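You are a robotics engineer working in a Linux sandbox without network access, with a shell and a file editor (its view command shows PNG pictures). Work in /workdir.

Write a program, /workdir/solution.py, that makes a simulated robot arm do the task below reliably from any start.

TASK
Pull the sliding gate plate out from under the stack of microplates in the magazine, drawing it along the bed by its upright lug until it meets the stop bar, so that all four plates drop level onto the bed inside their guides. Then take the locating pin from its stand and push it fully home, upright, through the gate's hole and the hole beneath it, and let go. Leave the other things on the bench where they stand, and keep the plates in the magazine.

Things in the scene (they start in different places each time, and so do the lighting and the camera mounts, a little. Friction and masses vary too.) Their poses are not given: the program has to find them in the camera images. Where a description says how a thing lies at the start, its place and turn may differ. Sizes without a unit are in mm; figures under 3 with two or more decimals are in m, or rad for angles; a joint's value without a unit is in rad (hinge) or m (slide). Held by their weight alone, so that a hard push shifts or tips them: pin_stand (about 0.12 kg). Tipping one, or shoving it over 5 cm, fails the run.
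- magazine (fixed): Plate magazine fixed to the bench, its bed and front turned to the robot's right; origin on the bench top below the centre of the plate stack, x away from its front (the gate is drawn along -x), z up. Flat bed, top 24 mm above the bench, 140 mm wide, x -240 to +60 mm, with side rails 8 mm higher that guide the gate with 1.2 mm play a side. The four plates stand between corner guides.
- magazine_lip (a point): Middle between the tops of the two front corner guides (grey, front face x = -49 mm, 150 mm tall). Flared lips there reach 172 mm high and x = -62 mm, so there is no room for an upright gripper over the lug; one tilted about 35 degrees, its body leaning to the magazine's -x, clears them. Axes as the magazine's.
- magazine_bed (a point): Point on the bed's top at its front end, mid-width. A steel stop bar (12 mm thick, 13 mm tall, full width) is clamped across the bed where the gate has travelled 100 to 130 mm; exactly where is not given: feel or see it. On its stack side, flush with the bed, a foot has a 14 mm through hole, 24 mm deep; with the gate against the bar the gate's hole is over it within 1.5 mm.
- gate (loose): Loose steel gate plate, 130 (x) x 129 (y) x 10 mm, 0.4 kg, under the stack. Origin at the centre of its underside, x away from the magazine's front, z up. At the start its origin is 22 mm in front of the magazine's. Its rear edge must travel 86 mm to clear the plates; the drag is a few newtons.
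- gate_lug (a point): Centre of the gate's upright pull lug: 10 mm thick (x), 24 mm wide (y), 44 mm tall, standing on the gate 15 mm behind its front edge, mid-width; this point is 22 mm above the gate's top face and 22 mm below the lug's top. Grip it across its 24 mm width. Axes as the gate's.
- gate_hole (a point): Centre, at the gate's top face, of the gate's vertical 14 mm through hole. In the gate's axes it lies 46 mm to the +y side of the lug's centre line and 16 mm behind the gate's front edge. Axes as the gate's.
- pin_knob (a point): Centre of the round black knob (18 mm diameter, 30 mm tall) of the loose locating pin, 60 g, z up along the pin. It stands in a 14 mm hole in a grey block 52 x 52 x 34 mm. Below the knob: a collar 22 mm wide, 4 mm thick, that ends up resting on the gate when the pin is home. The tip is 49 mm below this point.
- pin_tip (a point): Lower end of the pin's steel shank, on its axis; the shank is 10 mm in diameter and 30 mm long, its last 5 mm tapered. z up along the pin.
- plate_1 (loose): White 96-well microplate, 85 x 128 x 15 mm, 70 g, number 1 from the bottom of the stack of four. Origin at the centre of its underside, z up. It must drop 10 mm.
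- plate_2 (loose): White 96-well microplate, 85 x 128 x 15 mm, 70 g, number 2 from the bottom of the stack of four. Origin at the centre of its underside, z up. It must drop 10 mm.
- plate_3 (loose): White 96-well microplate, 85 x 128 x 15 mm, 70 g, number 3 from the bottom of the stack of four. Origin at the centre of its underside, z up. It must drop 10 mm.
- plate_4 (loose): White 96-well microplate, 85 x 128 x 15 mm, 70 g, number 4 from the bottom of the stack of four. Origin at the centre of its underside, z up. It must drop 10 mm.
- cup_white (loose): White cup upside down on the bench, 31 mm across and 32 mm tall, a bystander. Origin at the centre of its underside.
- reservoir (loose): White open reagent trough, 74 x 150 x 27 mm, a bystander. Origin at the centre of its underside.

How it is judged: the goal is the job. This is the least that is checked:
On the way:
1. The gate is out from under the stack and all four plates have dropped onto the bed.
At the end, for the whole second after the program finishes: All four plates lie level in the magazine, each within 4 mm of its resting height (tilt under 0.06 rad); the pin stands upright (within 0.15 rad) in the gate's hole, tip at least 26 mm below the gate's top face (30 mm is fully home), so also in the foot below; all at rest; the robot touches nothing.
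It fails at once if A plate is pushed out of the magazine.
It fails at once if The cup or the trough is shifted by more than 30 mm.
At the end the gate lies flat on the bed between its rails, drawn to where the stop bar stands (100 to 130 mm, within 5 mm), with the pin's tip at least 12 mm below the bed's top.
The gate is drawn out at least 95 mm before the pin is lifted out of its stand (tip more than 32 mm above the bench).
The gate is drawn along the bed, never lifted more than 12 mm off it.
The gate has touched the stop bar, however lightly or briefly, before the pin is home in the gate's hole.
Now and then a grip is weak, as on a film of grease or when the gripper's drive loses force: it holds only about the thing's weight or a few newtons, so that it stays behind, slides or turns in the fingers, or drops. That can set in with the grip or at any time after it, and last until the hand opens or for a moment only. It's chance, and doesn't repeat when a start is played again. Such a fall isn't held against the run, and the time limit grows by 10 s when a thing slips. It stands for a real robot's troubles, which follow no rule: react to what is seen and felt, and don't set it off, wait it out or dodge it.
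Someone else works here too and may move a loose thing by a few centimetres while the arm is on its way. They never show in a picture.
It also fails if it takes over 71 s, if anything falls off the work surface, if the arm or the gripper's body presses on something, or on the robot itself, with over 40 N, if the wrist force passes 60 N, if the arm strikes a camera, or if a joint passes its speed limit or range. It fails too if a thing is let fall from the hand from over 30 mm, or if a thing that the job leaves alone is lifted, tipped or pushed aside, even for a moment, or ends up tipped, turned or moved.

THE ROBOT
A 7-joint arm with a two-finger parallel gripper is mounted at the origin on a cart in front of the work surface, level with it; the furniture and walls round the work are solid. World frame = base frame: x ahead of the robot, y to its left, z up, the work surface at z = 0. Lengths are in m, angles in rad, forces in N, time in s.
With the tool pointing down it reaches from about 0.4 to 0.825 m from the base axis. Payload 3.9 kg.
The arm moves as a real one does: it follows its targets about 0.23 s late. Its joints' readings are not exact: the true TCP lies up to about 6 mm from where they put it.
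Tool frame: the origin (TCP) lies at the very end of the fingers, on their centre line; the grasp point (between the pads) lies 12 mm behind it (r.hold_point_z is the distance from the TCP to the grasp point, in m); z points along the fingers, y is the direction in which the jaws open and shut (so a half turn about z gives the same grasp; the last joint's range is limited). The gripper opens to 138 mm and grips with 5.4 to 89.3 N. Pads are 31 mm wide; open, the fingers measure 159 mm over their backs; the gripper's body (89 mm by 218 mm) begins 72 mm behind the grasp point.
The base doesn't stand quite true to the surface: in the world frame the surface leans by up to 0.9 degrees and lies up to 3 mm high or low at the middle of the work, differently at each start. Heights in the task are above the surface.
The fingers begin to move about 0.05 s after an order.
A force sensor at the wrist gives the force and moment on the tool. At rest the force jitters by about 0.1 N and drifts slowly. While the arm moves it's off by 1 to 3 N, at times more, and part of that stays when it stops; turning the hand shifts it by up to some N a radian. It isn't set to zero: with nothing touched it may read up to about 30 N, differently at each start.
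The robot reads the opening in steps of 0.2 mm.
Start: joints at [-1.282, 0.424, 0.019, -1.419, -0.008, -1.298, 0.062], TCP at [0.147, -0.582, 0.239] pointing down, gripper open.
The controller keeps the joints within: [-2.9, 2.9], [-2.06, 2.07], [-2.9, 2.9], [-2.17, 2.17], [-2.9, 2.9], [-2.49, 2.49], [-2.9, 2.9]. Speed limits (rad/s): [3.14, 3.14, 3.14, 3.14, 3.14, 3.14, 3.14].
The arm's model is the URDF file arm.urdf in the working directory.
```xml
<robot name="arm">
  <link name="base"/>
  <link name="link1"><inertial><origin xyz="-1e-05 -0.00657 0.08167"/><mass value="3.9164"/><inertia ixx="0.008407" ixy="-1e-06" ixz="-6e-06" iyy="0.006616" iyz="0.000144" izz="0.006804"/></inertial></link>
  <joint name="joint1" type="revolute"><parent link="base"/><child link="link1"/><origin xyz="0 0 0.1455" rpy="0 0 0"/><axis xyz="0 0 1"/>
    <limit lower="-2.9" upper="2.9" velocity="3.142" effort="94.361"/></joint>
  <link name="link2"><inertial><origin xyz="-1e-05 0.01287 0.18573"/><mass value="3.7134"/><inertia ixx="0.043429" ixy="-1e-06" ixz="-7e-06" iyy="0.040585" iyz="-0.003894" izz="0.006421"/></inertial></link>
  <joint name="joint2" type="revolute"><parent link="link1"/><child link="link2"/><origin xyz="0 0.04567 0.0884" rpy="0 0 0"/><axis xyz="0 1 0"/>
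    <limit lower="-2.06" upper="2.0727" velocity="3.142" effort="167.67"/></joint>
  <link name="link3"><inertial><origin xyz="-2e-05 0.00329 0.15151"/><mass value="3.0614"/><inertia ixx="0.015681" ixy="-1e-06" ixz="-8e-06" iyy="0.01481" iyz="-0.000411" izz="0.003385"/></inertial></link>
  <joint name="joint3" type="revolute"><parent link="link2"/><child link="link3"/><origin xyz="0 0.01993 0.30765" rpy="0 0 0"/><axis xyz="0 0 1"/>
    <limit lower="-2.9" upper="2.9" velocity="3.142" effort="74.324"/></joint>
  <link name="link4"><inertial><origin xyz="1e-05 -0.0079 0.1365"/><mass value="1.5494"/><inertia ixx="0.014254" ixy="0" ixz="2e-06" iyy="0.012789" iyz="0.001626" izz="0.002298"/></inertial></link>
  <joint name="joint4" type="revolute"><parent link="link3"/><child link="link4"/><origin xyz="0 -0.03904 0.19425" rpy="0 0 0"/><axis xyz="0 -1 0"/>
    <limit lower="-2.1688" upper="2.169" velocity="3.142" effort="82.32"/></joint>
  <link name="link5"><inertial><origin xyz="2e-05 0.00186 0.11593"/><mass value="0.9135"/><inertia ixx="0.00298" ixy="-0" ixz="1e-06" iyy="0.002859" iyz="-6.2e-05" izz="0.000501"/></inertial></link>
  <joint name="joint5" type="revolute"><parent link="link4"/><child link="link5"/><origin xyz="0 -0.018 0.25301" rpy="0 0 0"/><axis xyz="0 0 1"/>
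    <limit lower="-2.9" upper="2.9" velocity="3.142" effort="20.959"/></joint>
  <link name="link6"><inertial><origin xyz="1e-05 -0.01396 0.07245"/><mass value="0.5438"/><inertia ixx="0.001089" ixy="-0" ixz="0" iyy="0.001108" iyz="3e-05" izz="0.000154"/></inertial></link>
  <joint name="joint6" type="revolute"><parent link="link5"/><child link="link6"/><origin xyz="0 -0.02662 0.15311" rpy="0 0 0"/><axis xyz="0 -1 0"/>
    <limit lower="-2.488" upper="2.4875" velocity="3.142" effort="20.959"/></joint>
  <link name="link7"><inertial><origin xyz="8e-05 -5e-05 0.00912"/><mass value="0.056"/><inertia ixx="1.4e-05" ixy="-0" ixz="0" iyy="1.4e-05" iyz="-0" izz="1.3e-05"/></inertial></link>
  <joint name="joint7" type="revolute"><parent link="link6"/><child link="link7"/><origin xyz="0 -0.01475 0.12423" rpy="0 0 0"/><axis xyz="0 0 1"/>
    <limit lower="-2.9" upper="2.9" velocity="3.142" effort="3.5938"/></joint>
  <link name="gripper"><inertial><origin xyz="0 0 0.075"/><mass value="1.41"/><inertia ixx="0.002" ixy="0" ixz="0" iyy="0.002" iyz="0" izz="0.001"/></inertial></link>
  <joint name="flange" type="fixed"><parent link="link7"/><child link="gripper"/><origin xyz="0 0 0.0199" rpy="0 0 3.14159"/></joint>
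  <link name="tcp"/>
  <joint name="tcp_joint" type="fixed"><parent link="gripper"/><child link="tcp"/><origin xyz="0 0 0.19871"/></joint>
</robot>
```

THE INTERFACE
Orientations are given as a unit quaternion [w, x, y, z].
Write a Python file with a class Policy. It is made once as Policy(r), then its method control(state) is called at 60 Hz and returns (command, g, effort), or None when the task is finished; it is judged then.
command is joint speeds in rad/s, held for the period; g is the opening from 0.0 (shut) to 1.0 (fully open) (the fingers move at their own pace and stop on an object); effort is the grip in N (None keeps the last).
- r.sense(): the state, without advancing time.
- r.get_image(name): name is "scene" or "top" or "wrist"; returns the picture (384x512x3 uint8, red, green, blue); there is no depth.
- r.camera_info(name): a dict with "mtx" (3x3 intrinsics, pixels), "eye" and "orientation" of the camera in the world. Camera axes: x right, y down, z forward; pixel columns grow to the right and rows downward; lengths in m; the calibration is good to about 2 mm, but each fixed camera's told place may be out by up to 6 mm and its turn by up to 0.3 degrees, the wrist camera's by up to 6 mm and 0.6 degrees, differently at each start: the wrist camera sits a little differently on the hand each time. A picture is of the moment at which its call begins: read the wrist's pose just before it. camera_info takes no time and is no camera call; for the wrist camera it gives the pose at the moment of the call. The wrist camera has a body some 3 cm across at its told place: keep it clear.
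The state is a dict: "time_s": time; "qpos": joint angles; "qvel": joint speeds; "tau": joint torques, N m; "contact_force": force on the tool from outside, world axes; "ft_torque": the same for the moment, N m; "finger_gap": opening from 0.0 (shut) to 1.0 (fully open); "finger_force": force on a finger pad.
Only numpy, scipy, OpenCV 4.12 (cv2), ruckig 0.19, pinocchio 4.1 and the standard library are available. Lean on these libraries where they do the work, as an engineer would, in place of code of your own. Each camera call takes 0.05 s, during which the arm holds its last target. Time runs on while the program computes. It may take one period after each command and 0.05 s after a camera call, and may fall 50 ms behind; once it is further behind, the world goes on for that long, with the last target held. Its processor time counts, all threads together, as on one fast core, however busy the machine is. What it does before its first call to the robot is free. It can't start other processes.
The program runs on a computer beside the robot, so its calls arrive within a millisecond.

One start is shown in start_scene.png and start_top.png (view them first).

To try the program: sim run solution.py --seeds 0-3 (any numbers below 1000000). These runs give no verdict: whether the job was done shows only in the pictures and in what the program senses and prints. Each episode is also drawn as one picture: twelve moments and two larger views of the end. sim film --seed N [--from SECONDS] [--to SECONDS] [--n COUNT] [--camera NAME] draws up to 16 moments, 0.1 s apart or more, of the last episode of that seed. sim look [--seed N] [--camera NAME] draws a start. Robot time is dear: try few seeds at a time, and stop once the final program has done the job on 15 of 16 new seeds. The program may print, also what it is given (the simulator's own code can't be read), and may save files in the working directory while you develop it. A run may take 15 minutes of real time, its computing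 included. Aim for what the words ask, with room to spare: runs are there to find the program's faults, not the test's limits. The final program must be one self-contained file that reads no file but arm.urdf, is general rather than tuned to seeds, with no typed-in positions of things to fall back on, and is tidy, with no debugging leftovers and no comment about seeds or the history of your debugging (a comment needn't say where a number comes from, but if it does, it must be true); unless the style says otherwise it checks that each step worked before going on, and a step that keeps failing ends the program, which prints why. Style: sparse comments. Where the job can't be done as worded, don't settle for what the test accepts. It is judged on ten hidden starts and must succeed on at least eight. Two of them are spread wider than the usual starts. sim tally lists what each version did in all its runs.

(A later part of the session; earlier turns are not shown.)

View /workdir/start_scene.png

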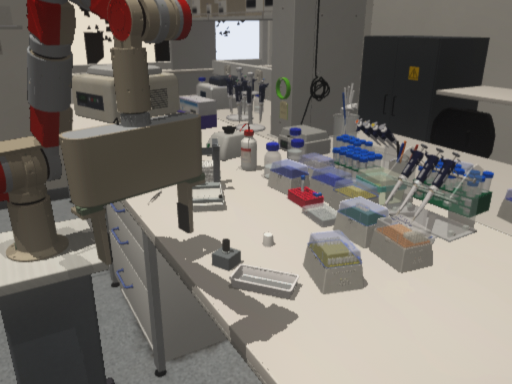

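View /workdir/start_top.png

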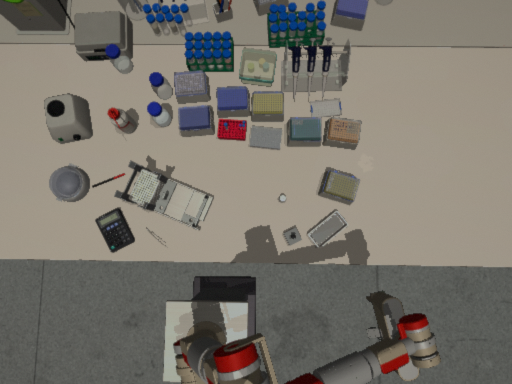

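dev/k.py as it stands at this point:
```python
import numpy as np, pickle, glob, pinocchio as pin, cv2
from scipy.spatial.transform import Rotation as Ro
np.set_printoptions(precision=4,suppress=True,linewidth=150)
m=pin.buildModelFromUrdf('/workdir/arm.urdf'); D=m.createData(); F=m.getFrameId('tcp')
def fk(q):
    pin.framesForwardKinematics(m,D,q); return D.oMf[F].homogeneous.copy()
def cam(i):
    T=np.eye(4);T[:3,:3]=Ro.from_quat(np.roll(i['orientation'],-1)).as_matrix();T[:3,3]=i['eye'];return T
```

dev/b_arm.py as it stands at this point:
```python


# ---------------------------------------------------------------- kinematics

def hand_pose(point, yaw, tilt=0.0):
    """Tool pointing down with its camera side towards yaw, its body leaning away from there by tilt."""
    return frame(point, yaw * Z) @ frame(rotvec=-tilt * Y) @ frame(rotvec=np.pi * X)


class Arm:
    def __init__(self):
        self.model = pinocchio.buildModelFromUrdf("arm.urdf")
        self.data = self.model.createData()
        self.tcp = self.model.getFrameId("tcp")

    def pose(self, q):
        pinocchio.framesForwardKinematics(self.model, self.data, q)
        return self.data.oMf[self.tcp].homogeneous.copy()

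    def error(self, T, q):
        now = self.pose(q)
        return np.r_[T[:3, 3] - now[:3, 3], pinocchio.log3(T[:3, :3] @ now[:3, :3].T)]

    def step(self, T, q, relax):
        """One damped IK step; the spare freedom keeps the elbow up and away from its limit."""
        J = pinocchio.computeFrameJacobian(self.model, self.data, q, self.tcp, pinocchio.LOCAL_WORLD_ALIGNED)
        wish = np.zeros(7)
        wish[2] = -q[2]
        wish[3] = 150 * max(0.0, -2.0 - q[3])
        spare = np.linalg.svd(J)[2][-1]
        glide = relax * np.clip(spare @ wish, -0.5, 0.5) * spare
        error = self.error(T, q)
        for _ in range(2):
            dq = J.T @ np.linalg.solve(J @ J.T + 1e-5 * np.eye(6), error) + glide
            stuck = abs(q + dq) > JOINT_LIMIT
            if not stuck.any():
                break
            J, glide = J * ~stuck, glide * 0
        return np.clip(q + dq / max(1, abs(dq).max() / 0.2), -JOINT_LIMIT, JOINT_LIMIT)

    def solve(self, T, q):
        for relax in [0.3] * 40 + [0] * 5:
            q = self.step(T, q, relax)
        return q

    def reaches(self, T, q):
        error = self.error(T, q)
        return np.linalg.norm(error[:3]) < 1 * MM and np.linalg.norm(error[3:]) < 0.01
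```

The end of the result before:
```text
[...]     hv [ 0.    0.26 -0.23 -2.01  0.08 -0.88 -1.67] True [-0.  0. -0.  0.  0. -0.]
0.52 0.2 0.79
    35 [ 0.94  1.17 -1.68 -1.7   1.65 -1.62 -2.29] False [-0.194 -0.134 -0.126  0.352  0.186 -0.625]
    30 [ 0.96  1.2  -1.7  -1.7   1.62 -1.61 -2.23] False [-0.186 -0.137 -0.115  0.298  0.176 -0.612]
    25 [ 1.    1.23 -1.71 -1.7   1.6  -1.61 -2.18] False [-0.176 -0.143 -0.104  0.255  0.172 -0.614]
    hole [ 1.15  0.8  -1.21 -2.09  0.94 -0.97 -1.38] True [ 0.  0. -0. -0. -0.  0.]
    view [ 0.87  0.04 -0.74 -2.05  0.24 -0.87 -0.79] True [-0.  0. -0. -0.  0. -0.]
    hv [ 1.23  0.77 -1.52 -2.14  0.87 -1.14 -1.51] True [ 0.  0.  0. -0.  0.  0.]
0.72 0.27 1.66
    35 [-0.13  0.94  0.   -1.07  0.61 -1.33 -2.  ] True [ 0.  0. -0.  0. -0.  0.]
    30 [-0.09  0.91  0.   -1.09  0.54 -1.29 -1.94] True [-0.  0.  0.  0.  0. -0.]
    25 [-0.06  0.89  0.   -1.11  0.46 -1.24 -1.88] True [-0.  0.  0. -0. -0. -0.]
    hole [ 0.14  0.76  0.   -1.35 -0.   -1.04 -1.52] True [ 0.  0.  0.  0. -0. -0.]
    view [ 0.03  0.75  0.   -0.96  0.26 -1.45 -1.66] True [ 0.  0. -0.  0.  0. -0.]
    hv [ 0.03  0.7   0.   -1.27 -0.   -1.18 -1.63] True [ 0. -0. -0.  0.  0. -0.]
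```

```bash
cd /workdir; cat > dev/b_arm.py <<'E'


# ---------------------------------------------------------------- kinematics

def hand_pose(point, yaw, tilt=0.0):
    """Tool pointing down with its camera side towards yaw, its body leaning away from there by tilt."""
    return frame(point, yaw * Z) @ frame(rotvec=-tilt * Y) @ frame(rotvec=np.pi * X)


class Arm:
    """Joint 3 (the elbow's swivel) is chosen, and the other six follow the tool."""

    OTHERS = [0, 1, 3, 4, 5, 6]

    def __init__(self):
        self.model = pinocchio.buildModelFromUrdf("arm.urdf")
        self.data = self.model.createData()
        self.tcp = self.model.getFrameId("tcp")

    def pose(self, q):
        pinocchio.framesForwardKinematics(self.model, self.data, q)
        return self.data.oMf[self.tcp].homogeneous.copy()

    def error(self, T, q):
        now = self.pose(q)
        return np.r_[T[:3, 3] - now[:3, 3], pinocchio.log3(T[:3, :3] @ now[:3, :3].T)]

    def follow(self, T, q, swivel, steps=2):
        q = q.copy()
        q[2] = swivel
        for _ in range(steps):
            J = pinocchio.computeFrameJacobian(self.model, self.data, q, self.tcp,
                                               pinocchio.LOCAL_WORLD_ALIGNED)[:, self.OTHERS]
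            dq = J.T @ np.linalg.solve(J @ J.T + 1e-6 * np.eye(6), self.error(T, q))
            q[self.OTHERS] += dq / max(1, abs(dq).max() / 0.3)
            q = np.clip(q, -JOINT_LIMIT, JOINT_LIMIT)
        return q

    def solve(self, T):
        """Joints for T with the least swivel that keeps the elbow off its limit, or None."""
        base = heading(T[:3, 3])
        turn = (base - heading(np.cross(T[:3, 1], -Z)) + np.pi) % (2 * np.pi) - np.pi
        q = np.array([base, 0.4, 0, -1.7, 0, -1.0, turn])
        for swivel in np.arange(0, -1.3, -0.1):
            q = self.follow(T, q, swivel, 15)
            if q[3] > -2.09 and abs(q[6]) < 2.8 and np.linalg.norm(self.error(T, q)) < 1e-4:
                return q
        return None

    def joints(self, T):
        q = self.solve(T)
        if q is None:
            raise Failure(f"the hand cannot reach {T[:3, 3].round(3)}")
        return q
E
cat > dev/c_policy.py <<'E'


# ---------------------------------------------------------------- the job

LUG_TILT = np.radians(35)
KNOB_DEPTH = 4 * MM  # of the knob's centre behind the fingertips: keeps them above the stop bar's screws
CARRY_HEIGHT = 0.115


def deadband(value, width):
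    return value - np.clip(value, -width, width)


class Policy:
    """The job is a generator that yields one joint target per control period."""

    def __init__(self, r):
        self.r, self.arm = r, Arm()
        self.q = None
        self.opening, self.effort = FULL_GAP, 25.0
        self.steps = self.job()

    def control(self, state):
        self.state = state
        if self.q is None:
            self.q, self.force = np.array(state["qpos"]), np.array(state["contact_force"])
        self.force = (self.force + state["contact_force"]) / 2
        try:
            speed = (next(self.steps) - self.q) / DT
        except StopIteration:
            return None
        except Failure as why:
            print("Giving up:", why)
            return None
        speed /= max(1, abs(speed).max() / 2.2)
        self.q = self.q + speed * DT
        return speed, self.opening / FULL_GAP, self.effort

    # -------- sensing

    @property
    def tool(self):
        return self.arm.pose(self.state["qpos"])

    @property
    def gap(self):
        return self.state["finger_gap"] * FULL_GAP

    def picture(self, name):
        self.state = self.r.sense()
        info = self.r.camera_info(name)
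        pose = frame(info["eye"], Rotation.from_quat(np.roll(info["orientation"], -1)).as_rotvec())
        return View(self.r.get_image(name), np.array(info["mtx"]), pose)

    def look(self):
        view = self.picture("wrist")
        view.pose = self.tool @ self.camera
        view.hide_hand(self.tool, self.gap)
        return view

    # -------- motion

    def wait(self, seconds):
        for _ in range(round(seconds / DT)):
            yield self.q

    def settle(self):
        """Let the arm catch up in free air, then take its readings as the target."""
        yield from self.wait(0.45)
        calm = 0
        for _ in range(60):
            calm = calm + 1 if abs(self.state["qvel"]).max() < 0.012 else 0
            if calm >= 5:
                break
            yield self.q
        self.q = np.array(self.state["qpos"])

    def halt(self):
        """Take back the part of the target that the arm has not yet followed."""
        here = np.array(self.state["qpos"])
        for _ in range(12):
            yield here

    def swing(self, T, pace=1.0):
        """Joint-space move through free air."""
        task = InputParameter(7)
        task.current_position, task.target_position = self.q, self.arm.joints(T)
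        task.max_velocity = [1.5 * pace] * 7
        task.max_acceleration = [3.0 * pace] * 7
        task.max_jerk = [15.0 * pace] * 7
        path = Trajectory(7)
        Ruckig(7).calculate(task, path)
        for t in np.arange(DT, path.duration + DT, DT):
            yield np.array(path.at_time(min(t, path.duration))[0])

    def glide(self, T, speed=0.15, limit=20.0, swivel=None):
        """Straight move; stops and returns False if the wrist force changes by more than limit."""
        start, first, tare = self.arm.pose(self.q), self.q[2], self.force
        last = self.arm.joints(T)[2] if swivel is None else swivel
        shift, turn = np.split(self.arm.error(T, self.q), 2)
        seconds = 0.25 + max(np.linalg.norm(shift) / speed, np.linalg.norm(turn) / 0.8, abs(last - first) / 0.7)
        count = round(seconds / DT)
        for u in np.arange(1, count + 1) / count:
            u = u * u * (3 - 2 * u)
            goal = frame(rotvec=u * turn) @ start
            goal[:3, 3] = start[:3, 3] + u * shift
            yield self.arm.follow(goal, self.q, first + u * (last - first))
            if np.linalg.norm(self.force - tare) > limit:
                yield from self.halt()
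                return False
        return True

    def go(self, T, speed=0.15):
        if not (yield from self.glide(T, speed)):
            raise Failure("the hand ran into something")

    def back_off(self, distance, direction=None):
        T = self.arm.pose(self.q)
        direction = -T[:3, 2] if direction is None else direction
        yield from self.glide(moved(T, distance * direction), 0.1, 35.0, self.q[2])

    def comply(self, T, axes, tare, gain=0.3 * MM):
        """T moved for one period along the given axes (rows), the way the wrist force pushes."""
        push = deadband(axes @ (self.force - tare), 2.0)
        return moved(T, np.clip(gain * push, -0.008, 0.008) @ axes * DT)

    def grip(self, width, effort):
        """Close the jaws, giving way sideways; True if they hold something of that width."""
        T, tare = self.arm.pose(self.q), self.force
        self.opening, self.effort = 0.0, effort
        gaps = []
        while len(gaps) < 90 and (len(gaps) < 25 or gaps[-18] - gaps[-1] > 0.3 * MM):
            T = self.comply(T, T[:3, 1:2].T, tare)
            gaps.append(self.gap)
            yield self.arm.follow(T, self.q, self.q[2])
        return abs(self.gap - width) < 3 * MM

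    def release(self, opening):
        self.opening = opening
        yield from self.wait(0.4)

    # -------- steps

    def job(self):
        yield from self.calibrate()
        top = self.picture("top")
        self.magazine, score = spot_magazine(top)
        if score < 0.6:
            raise Failure("the magazine is not in sight")
        self.yaw = heading(self.magazine[:, 0])
        knobs = spot_knobs(top, (0.55, 0), 0.6, KNOB_SEATED, self.on_open_bench)
        yield from self.open_gate()
        yield from self.lock_gate([point for _, point in knobs[:3]])

    def calibrate(self):
        for _ in range(3):
            yield from self.wait(0.1)
            view = self.picture("wrist")
            view.pose = np.linalg.inv(self.tool) @ view.pose
            self.camera, share = calibrate_on_pads(view, self.gap)
            if share > 0.6:
                return
        raise Failure("the wrist camera does not see the finger pads")

    def on_open_bench(self, points):
        x, y, _ = np.moveaxis(apply(np.linalg.inv(self.magazine), points), -1, 0)
        radius = np.linalg.norm(points[..., :2], axis=-1)
        return ((abs(x + 0.08) > 0.18) | (abs(y) > 0.09)) & (radius > 0.33) & (radius < 0.85)

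    def survey_pose(self):
        return hand_pose(apply(self.magazine, (-0.16, 0, 0.26)), self.yaw, 0.3)

    def adopt(self, result):
        magazine, travel, share = result
        if share < 0.45:
            raise Failure("the magazine does not match its pictures")
        self.magazine, (self.drawn, self.stop) = magazine, travel
        self.yaw = heading(magazine[:, 0])

    def find_magazine(self):
        for _ in range(3):
            yield from self.swing(self.survey_pose())
            yield from self.settle()
            view, rough = self.look(), self.magazine
            magazine, travel, share = survey_magazine(view, rough)
            self.magazine, self.yaw = magazine, heading(magazine[:, 0])
            if share > 0.5 and np.linalg.norm((magazine - rough)[:2, 3]) < 0.02:
                break
        self.adopt((magazine, travel, share))
        return view

    def open_gate(self):
        view = yield from self.find_magazine()
        stack = stack_height(view, self.magazine)
        magazine = self.magazine
        for _ in range(4):
            touched = yield from self.draw_gate(view)
            self.opening = FULL_GAP
            yield from self.go(self.survey_pose(), 0.25)
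            yield from self.settle()
            view = self.look()
            drawn = find_travel(view, gate_edges(), self.magazine, -0.01, self.stop + 0.004)
            self.adopt(fit_magazine([view], self.magazine, (drawn, self.stop), [0.001] * 3 + [0.002] * 3))
            if touched and self.drawn > self.stop - 3 * MM:
                drop = stack - stack_height(view, magazine)
                self.note("drop", stack, drop)
                return
        raise Failure("the gate does not reach the stop bar")

    def lug_pose(self, drawn, standoff=0.0):
        T = self.magazine @ hand_pose(LUG_GRIP - drawn * X, 0, LUG_TILT)
        return T @ frame((self.r.hold_point_z - standoff) * Z)

    def draw_gate(self, survey):
        """Grip the lug, pull and let go; True if the stop bar was felt."""
        swivel = self.arm.joints(self.lug_pose(self.stop + 0.005))[2]
        yield from self.glide(self.lug_pose(self.drawn, 0.065), 0.2, swivel=swivel)
        yield from self.settle()
        self.adopt(fit_magazine([survey, self.look()], self.magazine, (self.drawn, self.stop)))
        self.opening = 48 * MM
        yield from self.wait(0.3)
        touched = False
        if (yield from self.glide(self.lug_pose(self.drawn), 0.07, 10.0, swivel)):
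            yield from self.settle()
            tare = self.force
            if (yield from self.grip(24 * MM, 25.0)):
                touched = yield from self.pull(tare)
        yield from self.release(48 * MM)
        yield from self.back_off(0.05)
        return touched

    def pull(self, tare):
        """Draw along the bed, creeping near the bar, until the force steps up or the lug is lost."""
        axes = self.magazine[:3, :3].T
        T, start = self.arm.pose(self.q), self.tool[:3, 3]
        room, sent, speed, drags = self.stop - self.drawn, 0.0, 0.0, []
        while sent < room + 0.03 and self.gap > 20 * MM:
            speed = min(speed + 0.15 * DT, np.clip(2.0 * (room - 0.004 - sent), 0.006, 0.045))
            sent += speed * DT
            T = self.comply(moved(T, -speed * DT * axes[0]), axes[1:], tare)
            yield self.arm.follow(T, self.q, self.q[2])
            drags.append(axes[0] @ (self.force - tare))
            near = axes[0] @ (start - self.tool[:3, 3]) > room - 0.005
            if drags[-1] > (max(np.median(drags[-60:]), 2.0) + 5 if near else 25):
                yield from self.halt()
                return near
        yield from self.halt()
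        return False

    def camera_over(self, point, height):
        T = hand_pose((point[0], point[1], height), self.yaw)
        return moved(T, -T[:3, :2] @ self.camera[:2, 3])

    def find_knob(self, view, near, half):
        for _, point in spot_knobs(view, near, half, near[2], self.on_open_bench)[:3]:
            shifts = grid(span(0.012, 0.001), span(0.012, 0.001), [0])
            T, score = search(view, knob_edges, [frame(point)], shifts)
            self.note("knob", T[:3, 3], score)
            if score > 0.55:
                return T
        return None

    def take_pin(self, near):
        self.opening = FULL_GAP
        yield from self.swing(self.camera_over(near, 0.15))
        yield from self.settle()
        above = self.look()
        knob = self.find_knob(above, np.r_[near[:2], self.magazine[2, 3] + KNOB_SEATED], 0.08)
        self.opening = 70 * MM
        yield from self.go(hand_pose(knob[:3, 3] + 0.035 * Z, self.yaw))
        yield from self.settle()
        view = self.look()
        again = self.find_knob(view, knob[:3, 3], 0.06)
        knob, _, share = fit([above, view], lambda eye, _: knob_edges(eye), knob, [0.005] * 3 + [0.003] * 3)
        self.note("knobfit", knob[:3, 3], share)
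        yield from self.glide(hand_pose(knob[:3, 3] - KNOB_DEPTH * Z, self.yaw), 0.06, 6.0)
        yield from self.settle()
        self.look()
        self.held = apply(np.linalg.inv(self.tool), knob[:3, 3]) * [1, 0, 1]
        ok = yield from self.grip(18 * MM, 20.0)
        self.look()
        yield from self.go(hand_pose(np.r_[knob[:2, 3], CARRY_HEIGHT], self.yaw), 0.08)
        return ok

    def lock_gate(self, candidates):
        yield from self.take_pin(candidates[0])
        gate = self.magazine @ frame(-self.drawn * X)
        yield from self.swing(self.camera_over(apply(gate, GATE_HOLE), CARRY_HEIGHT), 0.7)
        yield from self.settle()
        view = self.look()
        gate, _, share = fit([view], lambda eye, _: gate_edges(), gate, [0.003, 0.003, 0.001, 0.002, 0.002, 0.01])
        h0 = apply(gate, GATE_HOLE)
        gate, _, share2 = fit([view], lambda eye, _: circle(GATE_HOLE / MM, 7, 40), gate, [0.002, 0.002] + [1e-5] * 4, reaches=(2, 1.5))
        hole = apply(gate, GATE_HOLE)
        self.note("hole", h0, hole, share, share2, self.held)
        T = hand_pose(hole + (TIP + 0.018) * Z, self.yaw) @ frame(-self.held)
        yield from self.go(T, 0.1)
        yield from self.settle()
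        self.look()
        yield from self.glide(moved(T, -0.010 * Z), 0.04, 5.0)
        T, tare = self.arm.pose(self.q), self.force
        for _ in range(int(0.046 / 0.012 / DT)):
            T = self.comply(moved(T, -0.012 * DT * Z), np.array([X, Y]), tare)
            yield self.arm.follow(T, self.q, self.q[2])
            if (self.force - tare)[2] > 6:
                break
        self.note("depth", hole[2] - apply(self.tool, self.held)[2] + TIP)
        yield from self.halt()
        self.look()
        yield from self.release(30 * MM)
        yield from self.back_off(0.05)
        self.opening = FULL_GAP
        yield from self.settle()
        self.look()

    def note(self, *a):
        pass
E
cat > dev/z_debug.py <<'E'


import pickle, time, inspect
np.set_printoptions(precision=4, suppress=True, linewidth=160)
_P = Policy
class Policy(_P):
    def __init__(self, r):
        super().__init__(r); self.log = []; self.views = []; self.phase = ''
    def note(self, *a):
        print('%.1f' % self.state['time_s'], *a)
    def picture(self, name):
        v = super().picture(name); self.views.append((name, self.state, self.tool, v)); return v
    def adopt(self, r):
        self.note('mag', r[0][:3, 3], Rotation.from_matrix(r[0][:3, :3]).as_euler('xyz'), r[1], round(r[2], 2)); super().adopt(r)
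    def control(self, state):
        try:
            out = super().control(state)
        except Exception:
            import traceback; print(traceback.format_exc()); out = None
        g, names = self.steps, []
        while g is not None and g.gi_frame is not None:
            names.append(g.gi_code.co_name); g = g.gi_yieldfrom
        self.log.append((state, self.q.copy(), '/'.join(names[1:])))
        if out is None:
            V = [(n, s, T, v.colour.astype(np.float16), v.mtx, v.pose, v.clear > .5) for n, s, T, v in self.views]
            pickle.dump(dict(log=self.log, views=V, mag=getattr(self, 'magazine', None), camera=self.camera), open('/workdir/dev/runs/%.1f.pkl' % time.time(), 'wb'))
        return out
E
mkdir -p dev/runs; cat > dev/mk.sh <<'E'
cd /workdir/dev; cat a_vision.py b_arm.py c_policy.py > ../solution.py; cat ../solution.py z_debug.py $1 > dbg.py
E
cat > dev/show.py <<'E'
from k import *
import sys
def load(i): return pickle.load(open(sorted(glob.glob('/workdir/dev/runs/*'))[i],'rb'))
def sheet(d,sel=None,out='/workdir/m.png'):
    I=[]
    for k,(n,s,T,c,K,P,cl) in enumerate(d['views']):
        if sel and k not in sel: continue
        im=np.ascontiguousarray(c.astype(np.uint8)[...,::-1]);cv2.putText(im,'%d t=%.1f'%(k,s['time_s']),(5,20),0,.6,(0,0,255),2);I.append(im)
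    while len(I)%4: I.append(I[0]*0)
    cv2.imwrite(out,np.vstack([np.hstack(I[i:i+4]) for i in range(0,len(I),4)]))
def trace(d,keys,step=6):
    Mi=np.linalg.inv(d['mag']);f0=None;last=None;n=0
    for s,q,ph in d['log']:
        if any(k in ph for k in keys):
            if f0 is None: f0=s['contact_force']
            if n%step==0 or ph!=last: print('%.2f'%s['time_s'],ph.split('/')[-1],((Mi@fk(s['qpos']))[:3,3]*1e3).round(1),(Mi[:3,:3]@(fk(q)-fk(s['qpos']))[:3,3]*1e3).round(1),(Mi[:3,:3]@(s['contact_force']-f0)).round(1),'%.1f %.1f'%(s['finger_gap']*138,s['finger_force']))
            n+=1;last=ph
E
sh dev/mk.sh; sim run dev/dbg.py --seeds 1-1; cd dev; python3 -c "
from show import *
d=load(-1);sheet(d);trace(d,['draw_gate/grip','pull','draw_gate/release'],8)"
```

View /workdir/m.png

```text
seed 1: ran (35.32 s, 0.78 s of it while the program computed)
  peaks (forces smoothed over 0.04 s; joint_speed as a share of its limit): {'wrist_N': 11.24, 'joint_speed': 0.49}
  printed:
    3.1 mag [ 0.5367  0.2299 -0.0043] [0.0055 0.0084 1.425 ] [-0.0007  0.1194] 0.78
    5.2 mag [ 0.5358  0.2296 -0.0045] [0.0128 0.0161 1.4271] [-0.0001  0.1189] 0.7
    16.8 mag [ 0.5354  0.2295 -0.0036] [0.0119 0.016  1.4271] [0.1183 0.118 ] 0.88
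    16.8 drop [0.093 0.094] [0.012 0.011]
    19.3 knob [ 0.45   -0.21    0.0494] 1.0
    21.1 knob [ 0.45   -0.21    0.0494] 0.87337846
    21.1 knobfit [ 0.45   -0.2099  0.0483] 0.8191489361702128
    26.1 hole [0.4616 0.0496 0.0328] [0.4617 0.0499 0.0327] 0.6710526315789473 0.775 [-0.001  -0.     -0.0039]
    32.0 depth 0.03391890688825086
seed 1 drawn, picture: /workdir/pics/film_11_1.png
1 run
7.55 grip [-63.8   0.6  53.7] [-0.  0.  0.] [0. 0. 0.] 48.1 0.0
7.68 grip [-64.1   0.4  53.7] [0.3 0.2 0. ] [-0.1 -0.3  0.2] 35.0 0.0
7.82 grip [-64.2   0.2  53.7] [0.5 0.4 0. ] [ 0.6 -0.7 -0.3] 23.8 25.0
7.95 grip [-64.2   0.2  53.7] [0.5 0.4 0. ] [ 0.4 -0.7 -0.5] 23.8 25.0
8.03 pull [-64.2   0.2  53.7] [0.4 0.4 0. ] [ 0.4 -0.8 -0.5] 23.8 25.0
8.08 pull [-64.2   0.2  53.7] [0.  0.4 0. ] [ 0.4 -0.8 -0.4] 23.8 25.0
8.22 pull [-64.2   0.2  53.7] [-2.8  0.4  0. ] [ 1.6 -0.7 -1.2] 23.8 25.0
8.35 pull [-65.3   0.1  53.6] [-7.1  0.5  0.1] [1.7 0.1 0.4] 23.8 25.0
8.48 pull [-68.2   0.2  53.6] [-10.2   0.4   0.1] [ 2.9 -0.4 -0.3] 23.8 25.0
8.62 pull [-73.3   0.2  53.5] [-11.1   0.4   0.2] [ 3.2 -0.3  1.6] 23.8 25.0
8.75 pull [-78.9   0.3  53.5] [-11.5   0.3   0.3] [ 3.2 -0.6  4.2] 23.8 25.0
8.88 pull [-84.2   0.3  53.4] [-12.2   0.3   0.4] [3.  0.1 4.4] 23.8 25.0
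9.02 pull [-90.1   0.1  53.3] [-12.3   0.4   0.6] [ 3.2 -0.3  5.5] 23.8 25.0
9.15 pull [-96.    0.3  53.3] [-12.3   0.3   0.9] [ 3.8 -0.5  7.8] 23.8 25.0
9.28 pull [-102.3    0.4   53.2] [-12.    0.2   1.1] [ 3.9 -0.4  6.1] 23.8 25.0
9.42 pull [-109.     0.5   53.1] [-11.4   0.    1.3] [ 3.4 -0.2  4.4] 23.8 25.0
9.55 pull [-115.9    0.9   53. ] [-10.5  -0.3   1.5] [ 3.3 -0.7  3. ] 23.8 25.0
9.68 pull [-123.5    0.9   52.9] [-8.9 -0.4  1.6] [ 1.7 -1.8  1.9] 23.8 25.0
9.82 pull [-129.4    0.9   52.9] [-9.  -0.3  1.7] [ 1.6 -1.7 -0.9] 23.8 25.0
9.95 pull [-135.5    0.9   53. ] [-8.9 -0.3  1.5] [ 1.2 -1.4 -2.5] 23.8 25.0
10.08 pull [-141.3    0.9   53.2] [-9.1 -0.3  1.3] [ 1.5 -3.  -2.9] 23.8 25.0
10.22 pull [-147.1    0.9   53.3] [-9.3 -0.4  1.2] [ 1.1 -3.8 -3.5] 23.8 25.0
10.35 pull [-153.     1.    53.4] [-8.7 -0.5  1. ] [ 1.1 -4.8 -3.5] 23.8 25.0
10.48 pull [-159.2    1.    53.5] [-6.5 -0.7  0.9] [ 1.5 -6.1 -3.8] 23.8 25.0
10.62 pull [-166.1    0.9   53.5] [-2.7 -0.7  0.8] [ 1.5 -6.1 -4.5] 23.8 25.0
10.75 pull [-173.1    0.7   53.6] [ 1.9 -0.7  0.6] [ 0.3 -3.8 -5.1] 23.8 25.0
10.88 pull [-175.5    0.8   54.2] [ 2.5 -0.8 -0.1] [ 0.5 -2.9 -4.5] 23.8 25.0
11.02 pull [-175.7    0.8   54.8] [ 1.3 -0.8 -0.8] [ 0.7 -1.7 -4.3] 23.8 25.0
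11.15 pull [-175.4    0.9   55.2] [-0.  -0.9 -1.3] [ 0.3 -0.8 -4.6] 23.8 25.0
11.28 pull [-175.3    0.7   55.3] [-0.9 -0.7 -1.4] [ 0.3 -0.5 -4. ] 23.8 25.0
11.42 pull [-176.1    0.4   54.5] [-1.  -0.4 -0.8] [ 0.3 -0.4 -4.3] 23.8 25.0
11.55 pull [-176.9    0.1   54. ] [-0.9 -0.1 -0.3] [ 0.3 -0.5 -4. ] 23.8 25.0
11.68 pull [-177.7    0.1   53.8] [-1.  -0.1 -0.2] [-0.  -0.3 -4.4] 23.8 25.0
11.82 pull [-178.5    0.    53.6] [-0.9 -0.  -0.1] [ 0.2 -0.3 -4.3] 23.8 25.0
11.95 pull [-179.3   -0.    53.5] [-0.9  0.  -0.1] [ 0.  -0.3 -4.1] 23.8 25.0
12.08 pull [-180.2   -0.1   53.4] [-0.9  0.1 -0.1] [ 0.  -0.5 -4.4] 23.8 25.0
12.22 pull [-180.9   -0.1   53.3] [-0.9  0.1 -0.1] [ 0.4 -0.5 -4. ] 23.8 25.0
12.35 pull [-181.7   -0.1   53.2] [-0.9  0.1 -0.1] [ 0.1 -0.5 -4.1] 23.8 25.0
12.48 pull [-182.5   -0.1   53.1] [-0.9  0.1 -0.1] [ 0.2 -0.  -3.8] 23.8 25.0
12.62 pull [-183.3   -0.1   53.1] [-0.9  0.1 -0.1] [ 0.4 -0.4 -3.7] 23.8 25.0
12.75 pull [-184.1   -0.1   53. ] [-1.   0.1 -0.1] [ 0.4  0.  -3.9] 23.8 25.0
12.88 pull [-184.1   -0.    53. ] [-1.7  0.  -0.2] [ 0.6 -0.3 -4. ] 23.8 25.0
13.02 pull [-184.2    0.    53. ] [-2.4 -0.  -0.3] [ 0.4 -0.3 -4. ] 23.8 25.0
13.15 pull [-184.3    0.1   53. ] [-3.2 -0.1 -0.4] [ 0.5 -0.1 -4. ] 23.8 25.0
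13.28 pull [-184.4    0.1   53.1] [-3.9 -0.2 -0.5] [ 1.1 -0.4 -3.9] 23.8 25.0
13.42 pull [-184.3    0.5   52.9] [-4.7 -0.5 -0.4] [ 0.7 -0.3 -3.9] 23.8 25.0
13.55 pull [-184.3    0.7   52.8] [-5.6 -0.8 -0.3] [ 0.7 -0.6 -3.5] 23.8 25.0
13.68 pull [-184.6    0.9   53. ] [-6.  -1.  -0.7] [ 6.1 -1.6 -5.4] 23.8 25.0
13.80 halt [-184.7    0.9   53.3] [0. 0. 0.] [ 7.1 -1.  -5.7] 23.8 25.0
13.82 halt [-184.7    1.    53.4] [-0. -0. -0.] [ 7.2 -1.  -5.8] 23.8 25.0
13.95 halt [-184.7    1.    53.4] [ 0.  -0.  -0.1] [ 6.8 -1.1 -5.5] 23.8 25.0
14.00 wait [-184.7    1.    53.4] [ 0.  -0.  -0.1] [ 6.6 -1.4 -5.5] 23.8 25.0
14.08 wait [-186.2    1.5   53.3] [ 1.4 -0.5  0. ] [-1.9  1.8 -0.2] 27.1 0.0
14.22 wait [-190.9    0.4   53.3] [ 6.2  0.6 -0. ] [0.5 0.6 0.2] 46.0 0.0
14.35 wait [-192.7   -0.4   53.1] [8.  1.3 0.2] [-0.5 -1.  -0.1] 47.9 0.0
```

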